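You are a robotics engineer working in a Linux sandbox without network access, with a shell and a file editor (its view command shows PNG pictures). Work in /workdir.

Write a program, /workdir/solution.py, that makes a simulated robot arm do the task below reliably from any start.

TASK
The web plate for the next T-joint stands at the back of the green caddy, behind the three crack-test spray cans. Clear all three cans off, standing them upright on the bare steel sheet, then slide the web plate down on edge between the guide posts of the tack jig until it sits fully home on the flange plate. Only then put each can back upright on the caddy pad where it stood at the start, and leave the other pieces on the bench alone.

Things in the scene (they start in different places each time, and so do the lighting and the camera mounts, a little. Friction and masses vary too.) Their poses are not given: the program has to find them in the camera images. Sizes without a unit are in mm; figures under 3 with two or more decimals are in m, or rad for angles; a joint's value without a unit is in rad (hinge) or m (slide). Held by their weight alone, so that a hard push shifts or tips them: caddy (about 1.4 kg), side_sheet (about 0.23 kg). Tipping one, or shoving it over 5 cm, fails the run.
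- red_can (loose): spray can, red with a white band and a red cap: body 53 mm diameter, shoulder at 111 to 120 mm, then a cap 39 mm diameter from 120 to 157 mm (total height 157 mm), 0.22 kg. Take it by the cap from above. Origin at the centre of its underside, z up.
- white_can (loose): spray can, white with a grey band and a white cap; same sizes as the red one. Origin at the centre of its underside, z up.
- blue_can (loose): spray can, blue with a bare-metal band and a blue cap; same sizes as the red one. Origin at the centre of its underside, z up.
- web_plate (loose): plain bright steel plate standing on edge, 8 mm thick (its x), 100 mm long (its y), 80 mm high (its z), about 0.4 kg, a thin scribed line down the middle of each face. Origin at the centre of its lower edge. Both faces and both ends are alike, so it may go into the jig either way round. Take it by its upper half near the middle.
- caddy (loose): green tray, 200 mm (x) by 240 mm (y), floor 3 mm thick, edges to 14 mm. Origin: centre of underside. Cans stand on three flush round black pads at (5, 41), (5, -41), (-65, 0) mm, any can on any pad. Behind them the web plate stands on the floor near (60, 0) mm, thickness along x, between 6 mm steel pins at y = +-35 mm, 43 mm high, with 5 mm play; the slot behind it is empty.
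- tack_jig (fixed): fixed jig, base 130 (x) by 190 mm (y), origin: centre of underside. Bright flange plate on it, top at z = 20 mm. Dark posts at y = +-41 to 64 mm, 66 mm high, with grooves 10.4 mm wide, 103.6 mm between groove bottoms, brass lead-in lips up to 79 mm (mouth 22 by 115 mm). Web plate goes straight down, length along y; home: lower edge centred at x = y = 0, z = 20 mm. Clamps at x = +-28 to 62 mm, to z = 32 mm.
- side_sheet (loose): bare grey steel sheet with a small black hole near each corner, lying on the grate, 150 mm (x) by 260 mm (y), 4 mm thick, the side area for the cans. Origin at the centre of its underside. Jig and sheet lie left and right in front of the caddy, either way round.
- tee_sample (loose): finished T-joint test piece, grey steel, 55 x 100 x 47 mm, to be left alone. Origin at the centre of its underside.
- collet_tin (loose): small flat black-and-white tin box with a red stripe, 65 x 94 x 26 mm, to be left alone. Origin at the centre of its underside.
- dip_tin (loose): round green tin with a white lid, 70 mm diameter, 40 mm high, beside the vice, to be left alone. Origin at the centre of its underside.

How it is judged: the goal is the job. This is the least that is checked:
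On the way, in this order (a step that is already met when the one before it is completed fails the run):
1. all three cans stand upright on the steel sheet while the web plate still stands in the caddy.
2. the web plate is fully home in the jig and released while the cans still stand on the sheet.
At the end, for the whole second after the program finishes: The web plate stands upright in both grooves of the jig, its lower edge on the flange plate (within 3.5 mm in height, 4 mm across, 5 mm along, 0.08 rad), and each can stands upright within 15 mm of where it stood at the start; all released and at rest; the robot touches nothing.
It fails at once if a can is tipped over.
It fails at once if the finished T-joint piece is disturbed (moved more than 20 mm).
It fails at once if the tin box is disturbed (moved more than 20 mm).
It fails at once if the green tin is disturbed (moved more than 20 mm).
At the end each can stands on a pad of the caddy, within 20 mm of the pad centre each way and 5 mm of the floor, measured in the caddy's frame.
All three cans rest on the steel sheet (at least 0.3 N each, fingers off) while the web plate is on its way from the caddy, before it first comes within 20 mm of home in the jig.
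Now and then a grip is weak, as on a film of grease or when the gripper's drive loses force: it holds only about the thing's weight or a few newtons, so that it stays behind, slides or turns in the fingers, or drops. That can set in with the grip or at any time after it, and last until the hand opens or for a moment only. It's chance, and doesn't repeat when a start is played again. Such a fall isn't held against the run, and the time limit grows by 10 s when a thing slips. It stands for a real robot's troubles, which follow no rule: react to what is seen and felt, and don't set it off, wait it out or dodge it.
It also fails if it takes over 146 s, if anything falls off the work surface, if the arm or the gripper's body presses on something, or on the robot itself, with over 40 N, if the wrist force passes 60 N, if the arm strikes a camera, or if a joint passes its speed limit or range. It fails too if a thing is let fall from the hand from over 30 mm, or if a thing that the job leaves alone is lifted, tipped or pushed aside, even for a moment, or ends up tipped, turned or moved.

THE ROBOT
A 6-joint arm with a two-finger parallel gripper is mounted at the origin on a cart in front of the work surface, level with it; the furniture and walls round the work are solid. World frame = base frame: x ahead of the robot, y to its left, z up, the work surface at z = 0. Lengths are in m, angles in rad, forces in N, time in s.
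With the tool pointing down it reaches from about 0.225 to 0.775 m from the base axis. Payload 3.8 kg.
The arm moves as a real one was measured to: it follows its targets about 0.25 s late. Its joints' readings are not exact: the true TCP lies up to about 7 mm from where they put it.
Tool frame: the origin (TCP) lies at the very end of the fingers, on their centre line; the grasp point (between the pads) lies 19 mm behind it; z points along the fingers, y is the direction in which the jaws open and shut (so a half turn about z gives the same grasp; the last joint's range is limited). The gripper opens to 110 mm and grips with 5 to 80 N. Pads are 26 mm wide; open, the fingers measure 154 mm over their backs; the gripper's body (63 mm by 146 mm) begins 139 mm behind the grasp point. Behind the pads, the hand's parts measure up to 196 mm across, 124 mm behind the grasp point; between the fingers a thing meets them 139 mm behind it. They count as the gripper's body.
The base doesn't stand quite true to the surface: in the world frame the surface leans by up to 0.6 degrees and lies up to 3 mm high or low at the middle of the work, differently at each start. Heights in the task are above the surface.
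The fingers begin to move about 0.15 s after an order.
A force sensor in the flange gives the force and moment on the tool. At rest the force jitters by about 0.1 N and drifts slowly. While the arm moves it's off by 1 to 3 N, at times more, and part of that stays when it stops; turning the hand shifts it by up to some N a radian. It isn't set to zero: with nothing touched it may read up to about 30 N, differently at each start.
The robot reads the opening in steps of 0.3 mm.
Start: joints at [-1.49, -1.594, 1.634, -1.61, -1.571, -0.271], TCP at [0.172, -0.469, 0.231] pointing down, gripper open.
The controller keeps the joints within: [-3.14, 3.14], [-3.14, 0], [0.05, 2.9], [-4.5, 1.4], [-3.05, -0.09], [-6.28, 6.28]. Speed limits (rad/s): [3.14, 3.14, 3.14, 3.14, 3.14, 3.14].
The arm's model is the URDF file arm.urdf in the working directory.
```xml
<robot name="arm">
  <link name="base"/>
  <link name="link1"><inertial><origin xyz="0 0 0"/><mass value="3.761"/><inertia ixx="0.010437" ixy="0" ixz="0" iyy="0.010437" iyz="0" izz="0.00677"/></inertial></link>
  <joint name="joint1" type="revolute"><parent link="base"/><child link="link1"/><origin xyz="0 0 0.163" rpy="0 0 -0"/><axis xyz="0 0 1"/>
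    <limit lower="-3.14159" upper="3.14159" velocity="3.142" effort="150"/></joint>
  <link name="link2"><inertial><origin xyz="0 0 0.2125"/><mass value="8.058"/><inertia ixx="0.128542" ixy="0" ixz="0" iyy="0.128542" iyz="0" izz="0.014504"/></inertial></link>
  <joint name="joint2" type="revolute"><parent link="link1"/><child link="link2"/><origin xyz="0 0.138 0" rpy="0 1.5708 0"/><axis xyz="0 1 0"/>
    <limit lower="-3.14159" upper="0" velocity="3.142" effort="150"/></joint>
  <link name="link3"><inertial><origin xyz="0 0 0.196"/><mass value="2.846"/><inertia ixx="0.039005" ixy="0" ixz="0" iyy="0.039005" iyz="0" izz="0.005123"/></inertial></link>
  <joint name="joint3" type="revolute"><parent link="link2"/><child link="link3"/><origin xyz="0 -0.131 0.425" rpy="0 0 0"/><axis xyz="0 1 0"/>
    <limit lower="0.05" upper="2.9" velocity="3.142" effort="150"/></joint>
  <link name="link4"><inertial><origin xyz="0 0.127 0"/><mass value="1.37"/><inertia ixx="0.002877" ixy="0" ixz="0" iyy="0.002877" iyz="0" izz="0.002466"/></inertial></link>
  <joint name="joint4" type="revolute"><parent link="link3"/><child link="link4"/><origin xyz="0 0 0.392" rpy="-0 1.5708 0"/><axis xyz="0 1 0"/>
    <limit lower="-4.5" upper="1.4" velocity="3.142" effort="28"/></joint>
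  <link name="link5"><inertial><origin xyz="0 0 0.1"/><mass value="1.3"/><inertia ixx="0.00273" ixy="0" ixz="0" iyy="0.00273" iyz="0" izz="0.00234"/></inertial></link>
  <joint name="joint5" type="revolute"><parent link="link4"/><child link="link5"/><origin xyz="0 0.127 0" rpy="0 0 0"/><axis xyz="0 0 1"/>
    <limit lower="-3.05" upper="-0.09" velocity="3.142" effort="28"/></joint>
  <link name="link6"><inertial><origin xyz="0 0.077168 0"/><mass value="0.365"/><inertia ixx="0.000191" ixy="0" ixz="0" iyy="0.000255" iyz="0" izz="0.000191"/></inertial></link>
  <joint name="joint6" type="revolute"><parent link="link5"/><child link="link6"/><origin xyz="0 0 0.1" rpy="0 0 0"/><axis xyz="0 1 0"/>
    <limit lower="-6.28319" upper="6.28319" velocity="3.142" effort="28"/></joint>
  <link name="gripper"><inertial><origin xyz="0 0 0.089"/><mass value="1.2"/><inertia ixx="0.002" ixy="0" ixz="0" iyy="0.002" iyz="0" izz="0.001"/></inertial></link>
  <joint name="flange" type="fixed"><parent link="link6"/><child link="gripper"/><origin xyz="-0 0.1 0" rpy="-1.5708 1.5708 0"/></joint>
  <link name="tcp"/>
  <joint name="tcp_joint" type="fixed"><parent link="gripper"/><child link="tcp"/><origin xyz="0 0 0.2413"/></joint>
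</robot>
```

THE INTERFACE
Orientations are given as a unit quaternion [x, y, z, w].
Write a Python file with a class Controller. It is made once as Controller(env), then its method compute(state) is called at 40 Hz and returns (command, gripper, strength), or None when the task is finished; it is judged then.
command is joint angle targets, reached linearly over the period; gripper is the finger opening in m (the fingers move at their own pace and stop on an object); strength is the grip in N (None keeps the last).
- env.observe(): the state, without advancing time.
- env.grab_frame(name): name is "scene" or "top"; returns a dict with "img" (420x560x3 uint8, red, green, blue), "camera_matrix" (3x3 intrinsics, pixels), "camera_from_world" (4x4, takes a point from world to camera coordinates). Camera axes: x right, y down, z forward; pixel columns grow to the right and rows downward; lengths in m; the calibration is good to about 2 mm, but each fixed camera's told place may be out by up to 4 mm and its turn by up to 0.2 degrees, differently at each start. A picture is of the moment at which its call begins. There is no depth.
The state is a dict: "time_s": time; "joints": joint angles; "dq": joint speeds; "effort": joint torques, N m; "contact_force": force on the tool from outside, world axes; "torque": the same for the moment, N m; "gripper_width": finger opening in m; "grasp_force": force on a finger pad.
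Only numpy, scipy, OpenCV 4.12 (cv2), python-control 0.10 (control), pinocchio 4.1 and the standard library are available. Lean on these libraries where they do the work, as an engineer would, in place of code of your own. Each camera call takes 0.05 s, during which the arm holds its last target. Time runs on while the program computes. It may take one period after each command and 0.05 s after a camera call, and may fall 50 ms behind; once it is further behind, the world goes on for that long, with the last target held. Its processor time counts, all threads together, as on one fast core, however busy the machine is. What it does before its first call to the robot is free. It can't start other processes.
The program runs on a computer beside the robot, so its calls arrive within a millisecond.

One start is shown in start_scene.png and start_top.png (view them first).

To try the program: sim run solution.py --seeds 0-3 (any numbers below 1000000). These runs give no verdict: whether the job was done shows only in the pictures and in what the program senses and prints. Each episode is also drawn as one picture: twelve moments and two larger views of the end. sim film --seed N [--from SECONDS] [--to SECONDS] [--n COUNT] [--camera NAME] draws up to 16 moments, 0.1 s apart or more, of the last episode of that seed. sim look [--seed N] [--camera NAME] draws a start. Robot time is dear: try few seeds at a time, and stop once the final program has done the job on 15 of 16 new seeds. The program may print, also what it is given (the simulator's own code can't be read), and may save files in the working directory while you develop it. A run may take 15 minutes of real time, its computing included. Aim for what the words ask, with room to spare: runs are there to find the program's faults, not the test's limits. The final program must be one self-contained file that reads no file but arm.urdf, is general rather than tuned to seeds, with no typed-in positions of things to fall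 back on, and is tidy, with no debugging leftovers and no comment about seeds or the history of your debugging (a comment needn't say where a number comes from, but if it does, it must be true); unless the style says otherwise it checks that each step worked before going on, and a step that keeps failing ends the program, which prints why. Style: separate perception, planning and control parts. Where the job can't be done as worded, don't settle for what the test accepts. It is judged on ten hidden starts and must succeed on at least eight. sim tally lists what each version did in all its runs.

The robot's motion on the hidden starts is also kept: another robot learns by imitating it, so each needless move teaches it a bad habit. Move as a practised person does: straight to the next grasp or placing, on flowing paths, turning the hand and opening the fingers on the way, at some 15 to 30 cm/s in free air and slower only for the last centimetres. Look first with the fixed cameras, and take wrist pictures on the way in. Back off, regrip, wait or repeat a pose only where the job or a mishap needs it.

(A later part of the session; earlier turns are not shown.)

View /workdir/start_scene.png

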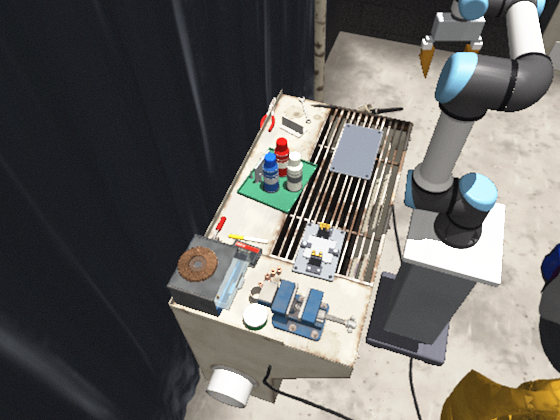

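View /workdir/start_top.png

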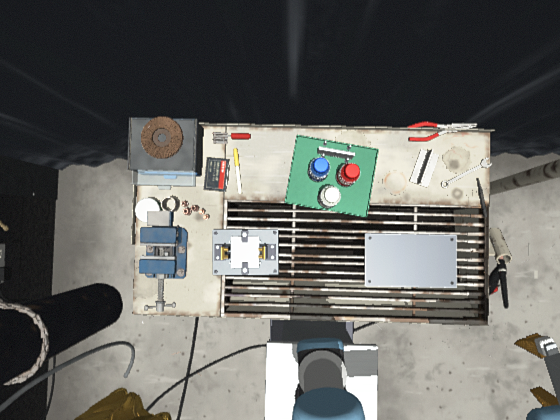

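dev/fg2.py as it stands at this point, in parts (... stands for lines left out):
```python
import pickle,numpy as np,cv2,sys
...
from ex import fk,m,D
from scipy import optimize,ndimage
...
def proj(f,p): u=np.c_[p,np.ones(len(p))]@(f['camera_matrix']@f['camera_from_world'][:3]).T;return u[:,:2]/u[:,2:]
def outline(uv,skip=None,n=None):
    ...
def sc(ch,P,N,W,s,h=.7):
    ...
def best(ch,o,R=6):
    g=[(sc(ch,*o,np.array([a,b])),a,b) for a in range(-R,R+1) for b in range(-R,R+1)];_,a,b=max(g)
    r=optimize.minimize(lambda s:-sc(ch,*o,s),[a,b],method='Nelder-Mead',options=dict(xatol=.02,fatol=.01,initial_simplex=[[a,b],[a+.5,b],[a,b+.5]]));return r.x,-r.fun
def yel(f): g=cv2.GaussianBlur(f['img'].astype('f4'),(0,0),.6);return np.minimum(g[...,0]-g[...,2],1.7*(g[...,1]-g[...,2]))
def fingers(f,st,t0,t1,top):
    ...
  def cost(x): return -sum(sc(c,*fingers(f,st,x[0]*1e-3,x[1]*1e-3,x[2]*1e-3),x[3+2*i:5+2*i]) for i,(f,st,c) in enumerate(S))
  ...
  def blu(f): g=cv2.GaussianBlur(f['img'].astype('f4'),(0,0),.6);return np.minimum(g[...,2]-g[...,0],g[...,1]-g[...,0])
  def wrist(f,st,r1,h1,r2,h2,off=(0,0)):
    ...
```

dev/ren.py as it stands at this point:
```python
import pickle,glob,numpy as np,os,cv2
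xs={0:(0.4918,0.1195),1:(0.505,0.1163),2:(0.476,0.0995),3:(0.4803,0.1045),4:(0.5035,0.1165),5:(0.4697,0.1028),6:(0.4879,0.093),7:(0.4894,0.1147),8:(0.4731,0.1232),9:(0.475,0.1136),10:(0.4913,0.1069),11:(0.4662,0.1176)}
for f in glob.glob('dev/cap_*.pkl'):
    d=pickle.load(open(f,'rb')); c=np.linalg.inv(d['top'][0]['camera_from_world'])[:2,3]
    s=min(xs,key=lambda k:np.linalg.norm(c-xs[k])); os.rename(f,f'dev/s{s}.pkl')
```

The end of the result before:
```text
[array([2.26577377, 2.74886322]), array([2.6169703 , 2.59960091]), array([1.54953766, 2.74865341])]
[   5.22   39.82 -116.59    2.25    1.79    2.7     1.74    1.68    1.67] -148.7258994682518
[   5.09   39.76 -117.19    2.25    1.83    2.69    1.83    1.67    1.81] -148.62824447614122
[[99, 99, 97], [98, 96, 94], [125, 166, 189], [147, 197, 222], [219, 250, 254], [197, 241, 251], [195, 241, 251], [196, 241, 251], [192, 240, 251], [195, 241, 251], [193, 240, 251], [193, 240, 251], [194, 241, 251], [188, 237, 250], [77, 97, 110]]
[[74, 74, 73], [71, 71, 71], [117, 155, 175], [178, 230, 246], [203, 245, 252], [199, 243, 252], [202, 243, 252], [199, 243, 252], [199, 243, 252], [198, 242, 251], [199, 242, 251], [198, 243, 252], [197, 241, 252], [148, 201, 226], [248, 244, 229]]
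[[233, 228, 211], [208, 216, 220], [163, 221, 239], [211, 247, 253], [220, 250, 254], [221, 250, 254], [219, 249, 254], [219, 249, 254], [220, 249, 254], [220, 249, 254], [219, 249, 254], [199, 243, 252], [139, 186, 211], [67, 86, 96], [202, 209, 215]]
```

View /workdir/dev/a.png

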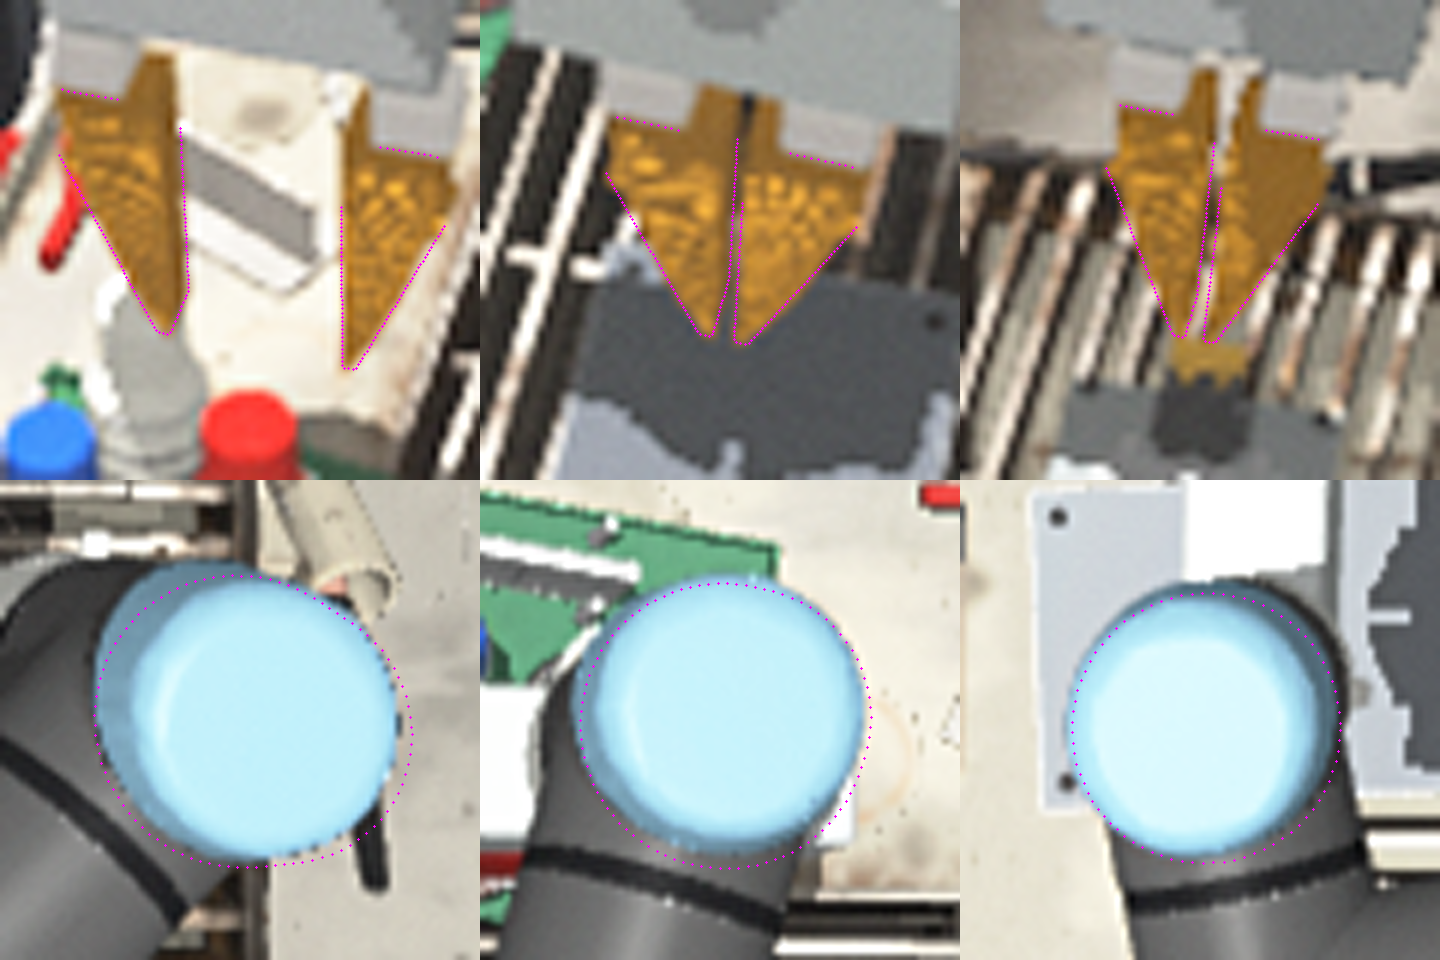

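```bash
cd /workdir; cat > solution.py <<'E'
"""Clear three spray cans off the caddy, seat the web plate in the tack jig, put the cans back.

Parts: kinematics, perception (detectors, self-calibration, bench map), planning (routes and timed
paths), control (arm and gripper) and the job that ties them together.
Units are m, rad, N and s. The "bench frame" is the world frame tilted and raised onto the work
surface; the "robot frame" is where the joint readings put the tool.
"""
import itertools
from collections import deque, namedtuple

import cv2
import numpy as np
import pinocchio as pin
from scipy import ndimage, optimize
from scipy.spatial.transform import Rotation, Slerp

cv2.setNumThreads(1)

PERIOD = 0.025
UP = np.array([0.0, 0.0, 1.0])

CAN_HEIGHT, CAN_RADIUS, CAP_RADIUS = 0.157, 0.0265, 0.0195
PLATE_THICKNESS, PLATE_LENGTH, PLATE_HEIGHT = 0.008, 0.100, 0.080
CADDY_HALF, CADDY_FLOOR, CADDY_RIM, CADDY_PINS = np.array([0.100, 0.120]), 0.003, 0.014, 0.043
CADDY_PADS = np.array([[-0.065, 0.0], [0.005, 0.041], [0.005, -0.041]])
CADDY_SLOT = np.array([0.060, 0.0])
JIG_HALF, JIG_HOME, JIG_LIPS = np.array([0.065, 0.095]), 0.020, 0.079
SHEET_HALF, SHEET_TOP = np.array([0.075, 0.130]), 0.004
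CORNERS = np.array([[1, 1], [1, -1], [-1, -1], [-1, 1]])
# Corner holes (x, y, z), as measured in the camera pictures.
JIG_HOLES, SHEET_HOLES = (0.055, 0.085, 0.012), (0.062, 0.117, SHEET_TOP)


class Failure(Exception):
    """The job cannot go on."""


class Mishap(Exception):
    """A step went wrong and may be tried again."""


def turn(yaw):
    return np.array([[np.cos(yaw), -np.sin(yaw)], [np.sin(yaw), np.cos(yaw)]])


class Flat(namedtuple("Flat", "xy yaw")):
    """Position and heading on the bench."""

    def to_bench(self, local):
        return self.xy + np.asarray(local) @ turn(self.yaw).T

    def to_local(self, xy):
        return (np.asarray(xy) - self.xy) @ turn(self.yaw)


# ---------------------------------------------------------------------------------- kinematics

class Kinematics:
    def __init__(self):
        self.model = pin.buildModelFromUrdf("arm.urdf")
        self.data = self.model.createData()
        self.tcp = self.model.getFrameId("tcp")

    def pose(self, q, link="tcp"):
        pin.framesForwardKinematics(self.model, self.data, q)
        return self.data.oMf[self.model.getFrameId(link)].copy()

    def solve(self, goal, q):
        """Joint angles for a tool pose, on the same branch as q."""
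        for _ in range(40):
            now = self.pose(q)
            error = np.r_[goal.translation - now.translation, pin.log3(goal.rotation @ now.rotation.T)]
            if np.abs(error).max() < 1e-6:
                return q
            jacobian = pin.computeFrameJacobian(self.model, self.data, q, self.tcp, pin.LOCAL_WORLD_ALIGNED)
            step = np.linalg.lstsq(jacobian, error, rcond=1e-4)[0]
            q = q + step * min(1.0, 0.3 / np.abs(step).max())
        raise Failure(f"the point {np.round(goal.translation, 3)} is out of reach")


# ---------------------------------------------------------------------------------- perception

class Camera:
    """Pinhole camera placed in the bench frame."""

    def __init__(self, matrix, camera_from_bench):
        self.projection = matrix @ camera_from_bench[:3]
        self.eye = -camera_from_bench[:3, :3].T @ camera_from_bench[:3, 3]

    def project(self, points):
        uvw = np.asarray(points) @ self.projection[:, :3].T + self.projection[:, 3]
        return uvw[..., :2] / uvw[..., 2:]

    def locate(self, pixels, z):
        """Where the rays through pixels meet the level z, as xy."""
        pixels = np.asarray(pixels)
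        rays = np.insert(pixels, 2, 1.0, axis=-1) @ np.linalg.inv(self.projection[:, :3]).T
        return self.eye[:2] + rays[..., :2] * (z - self.eye[2]) / rays[..., 2:]

    def plan_view(self, image, z, centre, half, step=0.001):
        """The picture resampled on the level z (rows along x, columns along y), and its first xy."""
        count = np.round(np.broadcast_to(half, 2) / step).astype(int)
        origin = centre - count * step
        warp = self.projection @ np.array([[0, step, origin[0]], [step, 0, origin[1]], [0, 0, z], [0, 0, 1]])
        size = tuple(int(n) for n in 2 * count[::-1] + 1)
        view = cv2.warpPerspective(image, warp, size, flags=cv2.INTER_CUBIC | cv2.WARP_INVERSE_MAP)
        return view.astype(np.float32), origin


def at_height(xy, z):
    return np.insert(np.asarray(xy, float), 2, z, axis=-1)


def sample(channel, pixels):
    return ndimage.map_coordinates(channel, [pixels[..., 1], pixels[..., 0]], order=1, mode="nearest")


def greenness(rgb):
    red, green, blue = np.moveaxis(rgb, -1, 0)
    return (green - np.maximum(red, blue)) / (green + 15)


def find_caddy(camera, image, centre, half):
    view, origin = camera.plan_view(image, CADDY_RIM, centre, half, 0.002)
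    mask = cv2.morphologyEx((greenness(view) > 0.1).astype(np.uint8), cv2.MORPH_CLOSE, np.ones((3, 3)))
    for contour in cv2.findContours(mask, cv2.RETR_EXTERNAL, cv2.CHAIN_APPROX_SIMPLE)[0]:
        box = origin + 0.002 * cv2.boxPoints(cv2.minAreaRect(contour))[:, ::-1]
        short, long = sorted([box[1] - box[0], box[2] - box[1]], key=np.linalg.norm)
        if np.allclose([np.linalg.norm(short), np.linalg.norm(long)], 2 * CADDY_HALF, atol=0.02):
            return Flat(box.mean(axis=0), np.arctan2(*(short * np.sign(short[0]))[::-1]))
    raise Failure("the caddy is not in sight")


def find_dark_spots(camera, image, z, centre, half):
    """Small spots darker than everything round them: their xy and contrast."""
    view, origin = camera.plan_view(image, z, centre, half)
    grey = cv2.GaussianBlur(view.mean(axis=2), (0, 0), 1.2)
    ring = cv2.erode(grey, cv2.circle(np.zeros((17, 17), np.uint8), (8, 8), 8, 1))
    contrast = (ring - grey) / (ring + 20)
    peaks = (contrast == cv2.dilate(contrast, np.ones((9, 9)))) & (contrast > 0.15)
    spots = []
    for i, j in np.argwhere(peaks[6:-6, 6:-6]) + 6:
        depth = np.clip(0.7 * ring[i, j] + 0.3 * grey[i, j] - grey[i - 6:i + 7, j - 6:j + 7], 0, None)
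        spots.append([*(origin + 0.001 * (np.add(ndimage.center_of_mass(depth), [i - 6, j - 6]))), contrast[i, j]])
    spots = np.reshape(spots, (-1, 3))
    return spots[:, :2], spots[:, 2]


def fit_flat(local, seen):
    """Rigid fit of points given in a thing's own frame to where they were seen."""
    a, b = local - local.mean(axis=0), seen - seen.mean(axis=0)
    yaw = np.arctan2(np.sum(a[:, 0] * b[:, 1] - a[:, 1] * b[:, 0]), np.sum(a * b))
    return Flat(seen.mean(axis=0) - turn(yaw) @ local.mean(axis=0), yaw)


def match_holes(spots, contrast, holes):
    """The best rectangle of corner holes among the spots: (own-frame xy, seen xy), or None."""
    local, best, best_score = CORNERS * holes[:2], None, 0.0
    span = spots[:, None] - spots[None]
    pairs = (np.abs(np.linalg.norm(span, axis=2) - 2 * holes[1]) < 0.005) & (span[..., 1] > np.abs(span[..., 0]))
    for pair, side in itertools.product(np.argwhere(pairs), ([0, 1], [3, 2])):
        gaps = np.linalg.norm(fit_flat(local[side], spots[pair]).to_bench(local)[:, None] - spots, axis=2)
        found, nearest = gaps.min(axis=1) < 0.004, gaps.argmin(axis=1)
        score = contrast[nearest[found]].sum()
        if found.sum() >= 3 and score > best_score:
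            best, best_score = (local[found], spots[nearest[found]]), score
    return best


def find_cap(camera, image, top, near, reach):
    """The best cap-sized circle on the level `top` within reach of a point: xy and score (0..1)."""
    margin = 26
    view, origin = camera.plan_view(image, top, near, np.add(reach, 0.001 * margin))
    view = cv2.GaussianBlur(view, (0, 0), 1.0)
    gx, gy = cv2.Sobel(view, -1, 0, 1, scale=1 / 8), cv2.Sobel(view, -1, 1, 0, scale=1 / 8)
    power = (gx ** 2 + gy ** 2).sum(axis=2)
    weight = 1 / (power + 4 * np.sqrt(power) + 1)
    x, y = np.mgrid[-margin:margin + 1, -margin:margin + 1]
    ring = np.exp(-0.5 * (np.hypot(x, y) - 1000 * CAP_RADIUS) ** 2)
    double = 2 * np.arctan2(y, x)
    score = sum(cv2.filter2D(field.sum(axis=2) * weight, -1, ring * wave / ring.sum())
                for field, wave in ((gx ** 2 - gy ** 2, np.cos(double)), (2 * gx * gy, np.sin(double))))
    score = score[margin:-margin, margin:-margin]
    peak = np.unravel_index(score.argmax(), score.shape)
    hill = np.clip(score - 0.9 * score[peak], 0, None)
    labels = ndimage.label(hill)[0]
    centre = ndimage.center_of_mass(hill, labels, labels[peak]) if score[peak] > 0 else peak
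    return origin + 0.001 * (np.array(centre) + margin), float(score[peak])


def find_plate(camera, image, top, near):
    """The bright upper edge of the standing plate near a guess: its Flat and its contrast."""
    bright = cv2.GaussianBlur(image.min(axis=2).astype(np.float32), (0, 0), 0.5)
    along, across = np.linspace(-0.046, 0.046, 24), np.linspace(-0.002, 0.002, 3)
    sides = np.array([[s * PLATE_THICKNESS / 2, y] for s in (1, -1) for y in along])
    ends = np.array([[x, s * PLATE_LENGTH / 2] for s in (1, -1) for x in across])
    edge = np.vstack([sides, ends])
    out = 0.002 * np.vstack([np.sign(sides) * [1, 0], np.sign(ends) * [0, 1]])

    def contrast(change):
        flat = Flat(near.to_bench(0.001 * change[:2]), near.yaw + 0.02 * change[2])
        inner, outer = (sample(bright, camera.project(at_height(flat.to_bench(p), top))) for p in (edge - out, edge + out))
        step = inner - outer
        return 0.75 * step[:len(sides)].mean() + 0.25 * step[len(sides):].mean()

    start = max((np.array([x, y, 0.0]) for x in range(-8, 9, 2) for y in range(-15, 16, 3)), key=contrast)
    fit = optimize.minimize(lambda c: -contrast(c), start, method="Nelder-Mead", options=dict(
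        xatol=0.1, fatol=0.1, initial_simplex=start + np.vstack([np.zeros(3), np.eye(3)])))
    return Flat(near.to_bench(0.001 * fit.x[:2]), near.yaw + 0.02 * fit.x[2]), -fit.fun


def edge_samples(start, end, inside):
    """Rows of (u, v, outward normal, length) along a straight edge in the picture."""
    length = np.linalg.norm(end - start)
    normal = (end - start)[::-1] * [1, -1] / length
    count = int(length) + 1
    points = start + np.outer((np.arange(count) + 0.5) / count, end - start)
    return np.c_[points, np.tile([*normal * np.sign(normal @ (start - inside)), length / count], (count, 1))]


def silhouette(pixels, hidden=()):
    """Edge samples round a convex body, leaving out edges between the `hidden` corners."""
    hull = cv2.convexHull(pixels.astype(np.float32), returnPoints=False).ravel()
    return np.vstack([edge_samples(pixels[i], pixels[j], pixels.mean(axis=0))
                      for i, j in zip(hull, np.roll(hull, -1)) if not (i in hidden and j in hidden)])


def match_outline(channel, edges, reach=7):
    """The shift in pixels that lays an outline on a bright shape, and the contrast found there."""
    channel = cv2.GaussianBlur(channel, (0, 0), 0.6)
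    shift = np.zeros(2)
    for step, count in ((1.0, reach), (0.25, 3), (0.08, 2)):
        shifts = shift + step * np.mgrid[-count:count + 1, -count:count + 1].reshape(2, -1).T
        points = shifts[:, None] + edges[:, :2]
        steps = sample(channel, points - 0.7 * edges[:, 2:4]) - sample(channel, points + 0.7 * edges[:, 2:4])
        contrast = np.average(steps, axis=1, weights=edges[:, 4])
        shift = shifts[contrast.argmax()]
    return shift, contrast.max()


def find_fingers(camera, image, tool, width):
    """The TCP's pixel, from the two orange wedges (shape measured in the pictures), or None."""
    def pixels(points):
        return camera.project(np.array(points) @ tool.rotation.T + tool.translation)

    face, edges = 0.013 * np.sign(tool.actInv(camera.eye)[0]), []
    for side in (1, -1):
        wedge = [(0, -0.085), (0.0385, -0.085), (0, 0), (0.004, 0)]
        edges.append(silhouette(pixels([[x, side * (width / 2 + y), z] for y, z in wedge for x in (0.013, -0.013)]), range(4)))
        root = [(0.015, -0.120), (0.036, -0.120), (0.020, 0)]
        edges.append(edge_samples(*pixels([[face, side * (width / 2 + y), z] for y, z in root])))
    red, green, blue = cv2.split(image.astype(np.float32))
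    shift, contrast = match_outline(np.minimum(red - blue, 1.7 * (green - blue)), np.vstack(edges))
    return camera.project(tool.translation) + shift if contrast > 20 else None


WRIST_CAP = np.array([0.0, 0.0, 0.045])     # a point in the blue cap on link 5


def find_wrist(camera, image, link):
    """The pixel of WRIST_CAP, from the cap's outline (shape measured in the pictures), or None."""
    angle = np.linspace(0, 2 * np.pi, 24, endpoint=False)
    x, y = np.cos(angle), np.sin(angle)
    cap = np.vstack([np.c_[0.039 * x, 0.039 * y, 0.03 + 0 * y], np.c_[0.034 * x, 0.034 * y, 0.054 + 0 * y]])
    red, green, blue = cv2.split(image.astype(np.float32))
    edges = silhouette(camera.project(cap @ link.rotation.T + link.translation))
    shift, contrast = match_outline(np.minimum(blue - red, green - red), edges, reach=9)
    return camera.project(link.act(WRIST_CAP)) + shift if contrast > 10 else None


class Calibration:
    """Kalman estimate of the errors in both camera poses, the joint zeros and the surface."""
    CAMERAS, JOINTS, SURFACE = {"top": slice(0, 6), "scene": slice(6, 12)}, slice(12, 18), slice(18, 21)
    SPREAD = np.r_[np.tile([0.0025] * 3 + [0.002] * 3, 2), [0.003] * 6, 0.002, 0.005, 0.005]

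    def __init__(self, kinematics, frames):
        self.kinematics = kinematics
        self.told = {name: (np.array(f["camera_matrix"]), np.array(f["camera_from_world"])) for name, f in frames.items()}
        self.middle = np.r_[self._told_eye()[:2], 0.0]
        self.errors, self.covariance = np.zeros(len(self.SPREAD)), np.diag(self.SPREAD ** 2)

    def _told_eye(self):
        return Camera(*self.told["top"]).eye

    def world_from_bench(self):
        height, *lean = self.errors[self.SURFACE]
        rotation = pin.exp3(np.r_[lean, 0.0])
        return pin.SE3(rotation, self.middle - rotation @ self.middle + height * UP)

    def camera(self, name):
        matrix, told = self.told[name]
        error = self.errors[self.CAMERAS[name]]
        return Camera(matrix, pin.SE3(pin.exp3(error[3:]), error[:3]).homogeneous @ told @ self.world_from_bench().homogeneous)

    def link(self, joints, link="tcp"):
        """A link's pose in the bench frame, from joint readings."""
        return self.world_from_bench().actInv(self.kinematics.pose(joints + self.errors[self.JOINTS], link))

    def joints(self, pose, near):
        """The joint readings at which the tool has a pose in the bench frame."""
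        return self.kinematics.solve(self.world_from_bench() * pose, near) - self.errors[self.JOINTS]

    def update(self, residual, noise):
        """Take in a measurement, given as a function that should be zero; outliers are dropped."""
        errors, value, columns = self.errors, residual(), []
        for nudge in 1e-5 * np.eye(len(errors)):
            self.errors = errors + nudge
            columns.append((residual() - value) / 1e-5)
        self.errors, jacobian = errors, np.array(columns).T
        weight = np.linalg.inv(jacobian @ self.covariance @ jacobian.T + noise ** 2 * np.eye(len(value)))
        if value @ weight @ value < 16:
            gain = self.covariance @ jacobian.T @ weight
            self.errors = errors - gain @ value
            self.covariance = self.covariance - gain @ jacobian @ self.covariance

    def tie(self, top_pixel, scene_pixel, z):
        """Both cameras see the same point, at a known height."""
        self.update(lambda: self.camera("scene").project(at_height(self.camera("top").locate(top_pixel, z), z)) - scene_pixel, 0.5)

    def sight(self, name, pixel, joints, link, point, noise):
        """A camera sees a point on the arm."""
        self.update(lambda: self.camera(name).project(self.link(joints, link).act(point)) - pixel, noise)


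class Vision:
    """Finds the things on the bench. It keeps them as pixels, so they follow the calibration."""
    CAP_SCORE, PLATE_CONTRAST = 0.3, 30

    def __init__(self, env, kinematics):
        self.env = env
        frames = {name: env.grab_frame(name) for name in ("top", "scene")}
        self.calibration = Calibration(kinematics, frames)
        top, scene = (np.asarray(frames[name]["img"]) for name in ("top", "scene"))
        camera = self.calibration.camera("top")
        caddy = find_caddy(camera, top, camera.eye[:2], (0.45, 0.6))
        self.marks = {"caddy": self._mark(caddy, CADDY_RIM)}
        self._survey_holes(top, scene, caddy)
        self._survey_caddy(top, scene)

    def _mark(self, flat, z):
        return self.calibration.camera("top").project(at_height(flat.to_bench([[0, 0], [0.05, 0]]), z)), z

    def __getitem__(self, name):
        centre, ahead = self.calibration.camera("top").locate(*self.marks[name])
        return Flat(centre, np.arctan2(*(ahead - centre)[::-1]))

    def _survey_holes(self, top, scene, caddy):
        camera, side = self.calibration.camera("top"), self.calibration.camera("scene")
        spots, contrast = find_dark_spots(camera, top, 0.0, caddy.xy - [0.2, 0], (0.22, 0.55))
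        pixels, ties = camera.project(at_height(spots, 0.0)), []
        for name, holes in (("jig", JIG_HOLES), ("sheet", SHEET_HOLES)):
            z = holes[2]
            match = match_holes(camera.locate(pixels, z), contrast, holes)
            if match is None:
                raise Failure(f"the {name} is not in sight")
            self.marks[name] = self._mark(fit_flat(*match), z)
            for xy in match[1]:
                others, strength = find_dark_spots(side, scene, z, xy, 0.024)
                if len(others) and strength.max() > 0.25:
                    ties.append((camera.project(at_height(xy, z)), side.project(at_height(others[strength.argmax()], z)), z))
        # Holes are taken in order of agreement with the rest, so that a false one is dropped.
        gaps = np.array([camera.locate(a, z) - side.locate(b, z) for a, b, z in ties]).reshape(-1, 2)
        for index in np.argsort(np.linalg.norm(gaps[:, None] - gaps, axis=2).sum(axis=1)):
            self.calibration.tie(*ties[index])

    def _survey_caddy(self, top, scene):
        z = CADDY_FLOOR + CAN_HEIGHT
        for index, pad in enumerate(CADDY_PADS):
            camera, side = self.calibration.camera("top"), self.calibration.camera("scene")
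            xy, score = find_cap(camera, top, z, self["caddy"].to_bench(pad), 0.015)
            if score < self.CAP_SCORE:
                raise Failure("a can is missing from its pad")
            self.marks["pad", index] = self._mark(Flat(xy, 0.0), z)
            other, score = find_cap(side, scene, z, xy, 0.008)
            if score > self.CAP_SCORE:
                self.calibration.tie(camera.project(at_height(xy, z)), side.project(at_height(other, z)), z)
        caddy, z = self["caddy"], CADDY_FLOOR + PLATE_HEIGHT
        plate, contrast = find_plate(self.calibration.camera("top"), top, z, Flat(caddy.to_bench(CADDY_SLOT), caddy.yaw))
        if contrast < self.PLATE_CONTRAST:
            raise Failure("the web plate is not in the caddy")
        self.marks["plate"] = self._mark(plate, z)

    def look(self, name):
        """Take a picture, and improve the calibration by what it shows of the arm."""
        state = self.env.observe()
        image, joints = np.asarray(self.env.grab_frame(name)["img"]), np.array(state["joints"])
        calibration, camera = self.calibration, self.calibration.camera(name)
        if name == "scene":
            pixel = find_fingers(camera, image, calibration.link(joints), state["gripper_width"])
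            if pixel is not None:
                calibration.sight(name, pixel, joints, "tcp", np.zeros(3), 0.35)
        else:
            pixel = find_wrist(camera, image, calibration.link(joints, "link5"))
            if pixel is not None:
                calibration.sight(name, pixel, joints, "link5", WRIST_CAP, 1.0)
        return image


# ------------------------------------------------------------------------------------ planning

Waypoint = namedtuple("Waypoint", "pose speed blend")    # speed on the leg to it; corner rounding
TRAVEL, CARRY, NEAR, CREEP = 0.28, 0.24, 0.10, 0.02
ACCELERATION, TURN_RATE = 0.7, 1.2


def pointing_down(heading, current):
    """Tool rotation with the jaws along a heading, whichever way round is nearer to `current`."""
    jaws = np.array([np.cos(heading), np.sin(heading), 0.0])
    jaws *= 1 if jaws @ current[:, 1] >= 0 else -1
    return np.c_[np.cross(jaws, -UP), jaws, -UP]


class Path:
    """Waypoints joined by straight legs and rounded corners, timed from rest to rest."""

    def __init__(self, start, waypoints):
        poses = [start] + [w.pose for w in waypoints]
        knots = np.c_[[p.translation for p in poses], np.arange(len(poses))]     # x, y, z, leg number
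        legs = np.maximum(np.linalg.norm(np.diff(knots[:, :3], axis=0), axis=1), 1e-6)
        curve, t = [knots[0]], np.linspace(0, 1, 20)[:, None]
        for i, waypoint in enumerate(waypoints[:-1], 1):
            before, after = (knots[i] + (knots[j] - knots[i]) * min(self._reach(knots[j] - knots[i], waypoint.blend) / leg, 0.5)
                             for j, leg in ((i - 1, legs[i - 1]), (i + 1, legs[i])))
            curve.extend((1 - t) ** 2 * before + 2 * t * (1 - t) * knots[i] + t ** 2 * after)
        curve = np.array(curve + [knots[-1]])
        arc = np.r_[0, np.cumsum(np.linalg.norm(np.diff(curve[:, :3], axis=0), axis=1) + 1e-9)]
        self.arc = np.linspace(0, arc[-1], max(int(arc[-1] / 0.001), 8))
        self.points = np.array([np.interp(self.arc, arc, column) for column in curve.T]).T
        self.rotations = Slerp(knots[:, 3], Rotation.from_matrix([p.rotation for p in poses]))
        self._time([w.speed for w in waypoints])

    @staticmethod
    def _reach(leg, blend):
        """Corners reach further along level legs than along upright ones."""
        return blend * (3 if np.linalg.norm(leg[:2]) > abs(leg[2]) else 1)

    def _time(self, speeds):
        step = self.arc[1]
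        leg = np.minimum(self.points[:, 3].astype(int), len(speeds) - 1)
        bend = np.linalg.norm(ndimage.gaussian_filter1d(np.gradient(self.points[:, :3], step, axis=0), 2, axis=0, order=1, mode="nearest"), axis=1) / step
        turning = np.linalg.norm(self.rotations.rotvecs, axis=1)[leg] * np.gradient(self.points[:, 3], step)
        square = np.minimum.reduce([np.array(speeds)[leg] ** 2, ACCELERATION / (bend + 1e-6), (TURN_RATE / (turning + 1e-6)) ** 2])
        square[[0, -1]] = 0
        ramp = 2 * ACCELERATION * self.arc
        square = np.minimum(np.minimum.accumulate(square - ramp) + ramp, np.minimum.accumulate((square + ramp)[::-1])[::-1] - ramp)
        self.speed = np.sqrt(np.maximum(square, 0))
        self.times = np.r_[0, np.cumsum(2 * step / (self.speed[1:] + self.speed[:-1]))]
        self.duration = self.times[-1]

    def at(self, time):
        """Pose and velocity at a time."""
        i = min(np.searchsorted(self.times, time, side="right"), len(self.times) - 1)
        time = min(time, self.duration)
        speed, chord = np.interp(time, self.times, self.speed), self.points[i] - self.points[i - 1]
        point = self.points[i - 1] + chord * (time - self.times[i - 1]) * (self.speed[i - 1] + speed) / 2 / self.arc[1]
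        rotation = self.rotations(np.clip(point[3], 0, self.rotations.times[-1])).as_matrix()
        return pin.SE3(rotation, point[:3]), speed * chord[:3] / self.arc[1]


def hop(start, goal, level, rise, descent):
    """Up from `start`, across at `level`, and down to `goal`.

    rise: how far to go straight up before the path may bend.
    descent: (height above the goal, speed below that height) pairs, from the top down.
    """
    def raised(pose, z):
        return pin.SE3(pose.rotation, np.r_[pose.translation[:2], z])

    start_z, goal_z = start.translation[2], goal.translation[2]
    route = []
    if rise > 0:
        top = max(level, start_z + rise + 0.01)
        route += [Waypoint(raised(start, start_z + rise / 2), NEAR, 0.0), Waypoint(raised(start, top), TRAVEL, top - start_z - rise)]
    top = max(level, goal_z + descent[0][0] + 0.01)
    route.append(Waypoint(raised(goal, top), TRAVEL, top - goal_z - descent[0][0]))
    speed = TRAVEL
    for height, slower in descent:
        route.append(Waypoint(raised(goal, goal_z + height / 2 if speed == TRAVEL else goal_z + height), speed if speed != TRAVEL else slower, 0.0))
        speed = slower
    return route + [Waypoint(goal, speed, 0.0)]


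# ------------------------------------------------------------------------------------- control

class Arm:
    """Sends the arm along paths in the robot frame and works the gripper; each yield is a period."""
    LEAD = 0.11     # velocity feed-forward that takes out about half of the arm's lag

    def __init__(self, kinematics, state):
        self.kinematics = kinematics
        self.target = np.array(state["joints"])
        self.opening, self.strength = state["gripper_width"], 20.0
        self.forces = deque(maxlen=24)
        self.sense(state)

    def sense(self, state):
        self.time, self.joints = state["time_s"], np.array(state["joints"])
        self.width, self.squeeze = state["gripper_width"], state["grasp_force"]
        self.forces.append(np.array(state["contact_force"]))

    def force(self, samples):
        return np.mean(list(self.forces)[-samples:], axis=0)

    def follow(self, path, watch=None):
        """Run a path. `watch` is called every period; it may set `shift` and `pace`, or return True to halt."""
        self.shift, self.pace, self.remaining = np.zeros(3), 1.0, path.duration
        clock, last = 0.0, self.time - PERIOD
        while clock < path.duration:
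            if watch and watch():
                self.target = self.joints
                return True
            clock += self.pace * min(self.time - last, 2 * PERIOD)
            last, self.remaining = self.time, path.duration - clock
            pose, velocity = path.at(clock)
            pose.translation = pose.translation + self.shift + self.LEAD * self.pace * velocity
            self.target = self.kinematics.solve(pose, self.target)
            yield
        return False

    def wait(self, seconds, until=None):
        end = self.time + seconds
        while self.time < end:
            if until and until():
                return True
            yield
        return False


# ----------------------------------------------------------------------------------------- job

class Job:
    def __init__(self, env, kinematics, arm):
        self.kinematics, self.arm = kinematics, arm
        self.vision = Vision(env, kinematics)
        self.calibration = self.vision.calibration

    def tool(self):
        return self.calibration.link(self.arm.target)

    def path(self, route):
        joints, waypoints = self.arm.target, []
        for waypoint in route:
            joints = self.calibration.joints(waypoint.pose, joints)
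            waypoints.append(waypoint._replace(pose=self.kinematics.pose(joints)))
        return Path(self.kinematics.pose(self.arm.target), waypoints)

    def pose(self, xy, z, heading):
        return pin.SE3(pointing_down(heading, self.tool().rotation), at_height(xy, z))

    def pick(self, goal, level, rise, opening, strength, first=False):
        arm = self.arm
        arm.opening = opening
        path = self.path(hop(self.tool(), goal(), level, rise, [(0.035, NEAR)]))
        aim = lambda: self.kinematics.pose(self.calibration.joints(goal(), arm.target)).translation
        planned, looks, want = aim(), [(1.5, "top"), (1.1, "scene")] if first else [], np.zeros(3)

        def watch():
            if looks and arm.remaining < looks[0][0]:
                self.vision.look(looks.pop(0)[1])
                want[:] = aim() - planned
            arm.shift += 0.12 * (want - arm.shift)
        yield from arm.follow(path, watch)
        arm.opening, arm.strength = 0.0, strength
        yield from arm.wait(0.05)
        self.vision.look("scene")
        yield
        self.vision.look("top")
        yield from arm.wait(1.0, lambda: arm.squeeze > 0.8 * strength)
        print(f"{arm.time:.2f} grip {arm.width:.4f} {arm.squeeze:.1f}")
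        return arm.joints

    def lower(self, goal, level, rise, descent, opening, thickness):
        arm = self.arm
        route = [w._replace(speed=min(w.speed, CARRY)) for w in hop(self.tool(), goal, level, rise, descent)]
        bias = []

        def watch():
            if arm.width < thickness - 0.004:
                raise Failure("dropped")
            here = self.calibration.link(arm.joints).translation - goal.translation
            if not bias and np.linalg.norm(here[:2]) < 0.004:
                bias.append(arm.force(12))
            if bias:
                force = arm.force(2) - bias[0]
                side = np.linalg.norm(force[:2])
                if side > 2.5:
                    arm.shift[:2] += force[:2] / side * min(side - 2.5, 8) * 0.001 * PERIOD
                return force[2] > 6
        touched = yield from arm.follow(self.path(route), watch)
        print(f"{arm.time:.2f} touched {touched} at {1000 * (self.calibration.link(arm.joints).translation - goal.translation).round(4)} {arm.force(1) - bias[0]}")
        arm.opening = opening
        yield from arm.wait(0.05)
        self.vision.look("scene")
        yield
        self.vision.look("top")
        yield from arm.wait(1.0, lambda: arm.width > thickness + 0.004)

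    def run(self):
        vision = self.vision
        side = np.sign(vision["sheet"].xy[1] - vision["caddy"].xy[1])
        order = [0, 1, 2] if side > 0 else [0, 2, 1]
        slots = {can: [0.0, side * y] for can, y in zip(order, (0.075, 0.0, -0.075))}
        heading = vision["caddy"].yaw
        grip, over = CAN_HEIGHT - 0.028, SHEET_TOP + CAN_HEIGHT + 0.035
        for can in order:
            joints = yield from self.pick(lambda: self.pose(vision["pad", can].xy, CADDY_FLOOR + grip, heading), over, 0.04 * (can != 0), 0.066, 20, can == 0)
            held = self.calibration.link(joints).translation[2] - CADDY_FLOOR
            yield from self.lower(self.pose(vision["sheet"].to_bench(slots[can]), SHEET_TOP + held - 0.005, heading), held + 0.04, 0.02, [(0.025, NEAR), (0.010, CREEP)], 0.066, 0.039)
        joints = yield from self.pick(lambda: self.pose(vision["plate"].xy, CADDY_FLOOR + 0.045, vision["plate"].yaw), over, 0.04, 0.04, 40)
        held = self.calibration.link(joints).translation[2] - CADDY_FLOOR
        jig = vision["jig"]
        yield from self.lower(self.pose(jig.xy, JIG_HOME + held - 0.005, jig.yaw), held + JIG_LIPS + 0.035, 0.05, [(0.08, NEAR), (0.068, 0.03), (0.045, 0.06), (0.010, CREEP)], 0.04, 0.008)
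        for can in order[::-1]:
            joints = yield from self.pick(lambda: self.pose(vision["sheet"].to_bench(slots[can]), SHEET_TOP + grip, heading), over, 0.04, 0.066, 20)
            held = self.calibration.link(joints).translation[2] - SHEET_TOP
            yield from self.lower(self.pose(vision["pad", can].xy, CADDY_FLOOR + held - 0.005, heading), held + 0.04, 0.02, [(0.025, NEAR), (0.010, CREEP)], 0.066, 0.039)
        tool = self.tool()
        yield from self.arm.follow(self.path([Waypoint(pin.SE3(tool.rotation, tool.translation + 0.07 * UP), TRAVEL, 0)]))
        yield from self.arm.wait(0.3)
        vision.look("scene")


class Controller:
    def __init__(self, env):
        kinematics = Kinematics()
        self.arm = Arm(kinematics, env.observe())
        self.steps = self._steps(env, kinematics)

    def _steps(self, env, kinematics):
        try:
            self.job = Job(env, kinematics, self.arm)
            yield
            yield from self.job.run()
        except Failure as failure:
            print(f"stopped: {failure}")

    def compute(self, state):
        self.arm.sense(state)
        if next(self.steps, "finished") == "finished":
            return None
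        return self.arm.target, self.arm.opening, self.arm.strength
E
cat > dev/off.py <<'E'
import sys,pickle,time,numpy as np,cv2
sys.path.insert(0,'.')
import solution as S
np.set_printoptions(precision=1,suppress=True,linewidth=200)
class Env:
    def __init__(s,d): s.d=d
    def grab_frame(s,n): return s.d[n][0]
    def observe(s): return s.d['state']
for nm in('find_cap','find_plate'):
    def w(f=getattr(S,nm),nm=nm):
        def g(*a):
            r=f(*a);print(f'{r[1]:.2f}',end=' ');return r
        return g
    setattr(S,nm,w())
up=S.Calibration.update
def u(s,r,n):
    e=s.errors.copy();up(s,r,n);R.append(r() if (e!=s.errors).any() else [np.nan]*2)
S.Calibration.update=u
ims=[]
for s in range(12):
    d=pickle.load(open(f'dev/s{s}.pkl','rb'));R=[];t=time.process_time();v=S.Vision(Env(d),S.Kinematics());c=v['caddy']
    print(f'| {time.process_time()-t:.2f}s',[1000*(c.to_local(v['pad',i].xy)-S.CADDY_PADS[i]) for i in range(3)],1000*c.to_local(v['plate'].xy),round(v['plate'].yaw-c.yaw,3));print('   ',np.array(R).T.tolist().__repr__()[:0],np.array(R).T.ravel())
    cam=v.calibration.camera('top');im,o=cam.plan_view(d['top'][0]['img'],.16,c.xy,.12,.0005);im=im.astype('u1')
    for i in range(3): cv2.circle(im,tuple(((v['pad',i].xy-o)/.0005)[::-1].round().astype(int)),39,(255,0,255),1)
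    p=cam.locate(cam.project(S.at_height(v['plate'].to_bench(S.CORNERS*[.004,.05]),.083)),.16);cv2.polylines(im,[((p-o)/.0005)[:,::-1].round().astype('i4')],True,(255,0,255));ims.append(im[::-1,::-1])
cv2.imwrite('dev/a.png',np.vstack([np.hstack(ims[i*4:i*4+4]) for i in range(3)])[...,::-1])
E
python dev/off.py
```

View /workdir/dev/a.png

```text
0.75 0.76 0.73 0.70 0.75 0.59 101.25 | 0.41s [array([2.6, 0.1]), array([0.2, 1.8]), array([2.5, 0.2])] [62.1  4.2] 0.002
     [-0.2 -0.1 -0.1  0.   0.1 -0.1 -0.1 -0.2 -0.  -0.2 -0.1 -0.   0.1 -0.1 -0.1  0.2  0.5 -0.8 -0.2 -0.1]
0.70 0.56 0.80 0.75 0.71 0.75 97.01 | 0.42s [array([ 2.5, -3.2]), array([ 2.2, -1.5]), array([ 1.7, -0.5])] [61.3 -0.8] 0.004
     [ 0.1  0.1  0.1 -0.2 -0.  -0.1 -0.1  nan -0.3 -0.1  0.1  0.1  0.  -0.1  0.2 -0.1  0.3 -0.3  nan -1.1 -0.6 -0.8]
0.66 0.61 0.72 0.68 0.75 0.73 107.08 | 0.36s [array([2.8, 2.2]), array([-0.1,  0.9]), array([0.8, 2.1])] [61.3  1.7] -0.003
     [-0.  -0.  -0.3 -0.  -0.1  0.2  nan  nan -0.4  0.1 -0.1 -0.3 -0.3  0.2 -0.3  0.3 -0.2  nan  nan -0.6 -0.5 -0.4]
0.69 0.66 0.70 0.78 0.71 0.76 98.41 | 0.35s [array([-0.4, -0.5]), array([-0.9, -1.3]), array([-3.,  1.])] [59.2 -0.3] -0.002
     [ 0.1  0.1 -0.   0.2 -0.1  0.1  0.1  nan  0.   0.3  0.5 -0.1  0.  -0.1  0.  -0.3  0.2 -0.2  nan -0.5 -0.3 -0.1]
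0.68 0.66 0.74 0.75 0.76 0.79 111.26 | 0.36s [array([ 1.6, -1.8]), array([0.8, 0.5]), array([0. , 1.8])] [61.3 -1. ] 0.001
     [ 0.1 -0.2  0.2  0.  -0.2  0.1  nan  0.3  0.6  0.1  0.2  0.1  0.1  0.4 -0.1 -0.4  nan -1.2 -0.6 -0.5]
0.75 0.73 0.70 0.76 0.73 0.51 106.26 | 0.39s [array([0.5, 0.2]), array([0.2, 1. ]), array([ 1.1, -0. ])] [60.6  0. ] -0.005
     [ 0.1  0.1 -0.1  0.1  0.2 -0.2  nan  0.4  0.2  0.3  0.1  0.   0.1  0.1 -0.1  0.2  nan -0.8 -0.4 -0.3]
0.72 0.63 0.70 0.76 0.77 0.77 102.11 | 0.32s [array([0.9, 0. ]), array([1.6, 1.7]), array([0.4, 1.5])] [62.5  2. ] 0.006
     [ 0.1  0.   0.1  0.   0.2 -0.1  0.3 -0.  -0.   0.1  0.2  0.1  0.  -0.1 -0.1  0.2  0.2  0.1 -0.2 -0.6 -0.3 -0.8]
0.63 0.64 0.75 0.73 0.72 0.76 111.39 | 0.35s [array([ 2., -1.]), array([ 1.1, -0.8]), array([-0.9, -0.5])] [60.1  1.9] -0.012
     [-0.1 -0.  -0.1  0.1  0.  -0.1 -0.1 -0.3  0.  -0.1 -0.1 -0.3  0.3  0.2 -0.2 -0.8 -0.4 -0.3]
0.64 0.63 0.69 0.77 0.70 0.76 109.95 | 0.40s [array([ 1.6, -0.9]), array([-0.5, -0.6]), array([ 0.2, -2. ])] [62.4 -1.8] 0.005
     [ 0.2  0.1  0.1  0.  -0.   0.1  0.  -0.1 -0.1  0.3  0.3  0.1 -0.   0.1 -0.  -0.  -0.1  0.1  0.1 -0.8 -0.5 -0.7]
0.74 0.77 0.70 0.71 0.72 0.56 110.78 | 0.35s [array([3.2, 0.7]), array([1.4, 0.6]), array([2.1, 1.2])] [62.4  2.6] 0.003
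     [-0.1  0.1 -0.3 -0.2  nan  nan  nan -0.5  0.  -0.1 -0.1  0.  -0.1 -0.4  nan  nan  nan -0.6 -0.4 -0. ]
0.77 0.75 0.69 0.66 0.73 0.74 91.69 | 0.29s [array([ 2.2, -2. ]), array([ 1.4, -1.5]), array([ 1.4, -1.2])] [60.3 -0.8] 0.001
     [-0.  -0.   0.1 -0.1  0.  -0.  -0.   nan -0.  -0.2  0.3  0.   0.1  0.1 -0.2  0.3 -0.4 -0.2  nan -1.1 -0.6 -0.7]
0.71 0.56 0.72 0.69 0.75 0.70 106.04 | 0.21s [array([2.3, 0.2]), array([ 0.1, -1.4]), array([ 1.6, -0.6])] [60.7  3.2] 0.001
     [ 0.   0.1  0.1  0.  -0.1  0.  -0.   0.2 -0.1 -0.  -0.1 -0.1  0.1 -0.1  0.2 -0.5 -0.6 -0.3]
```

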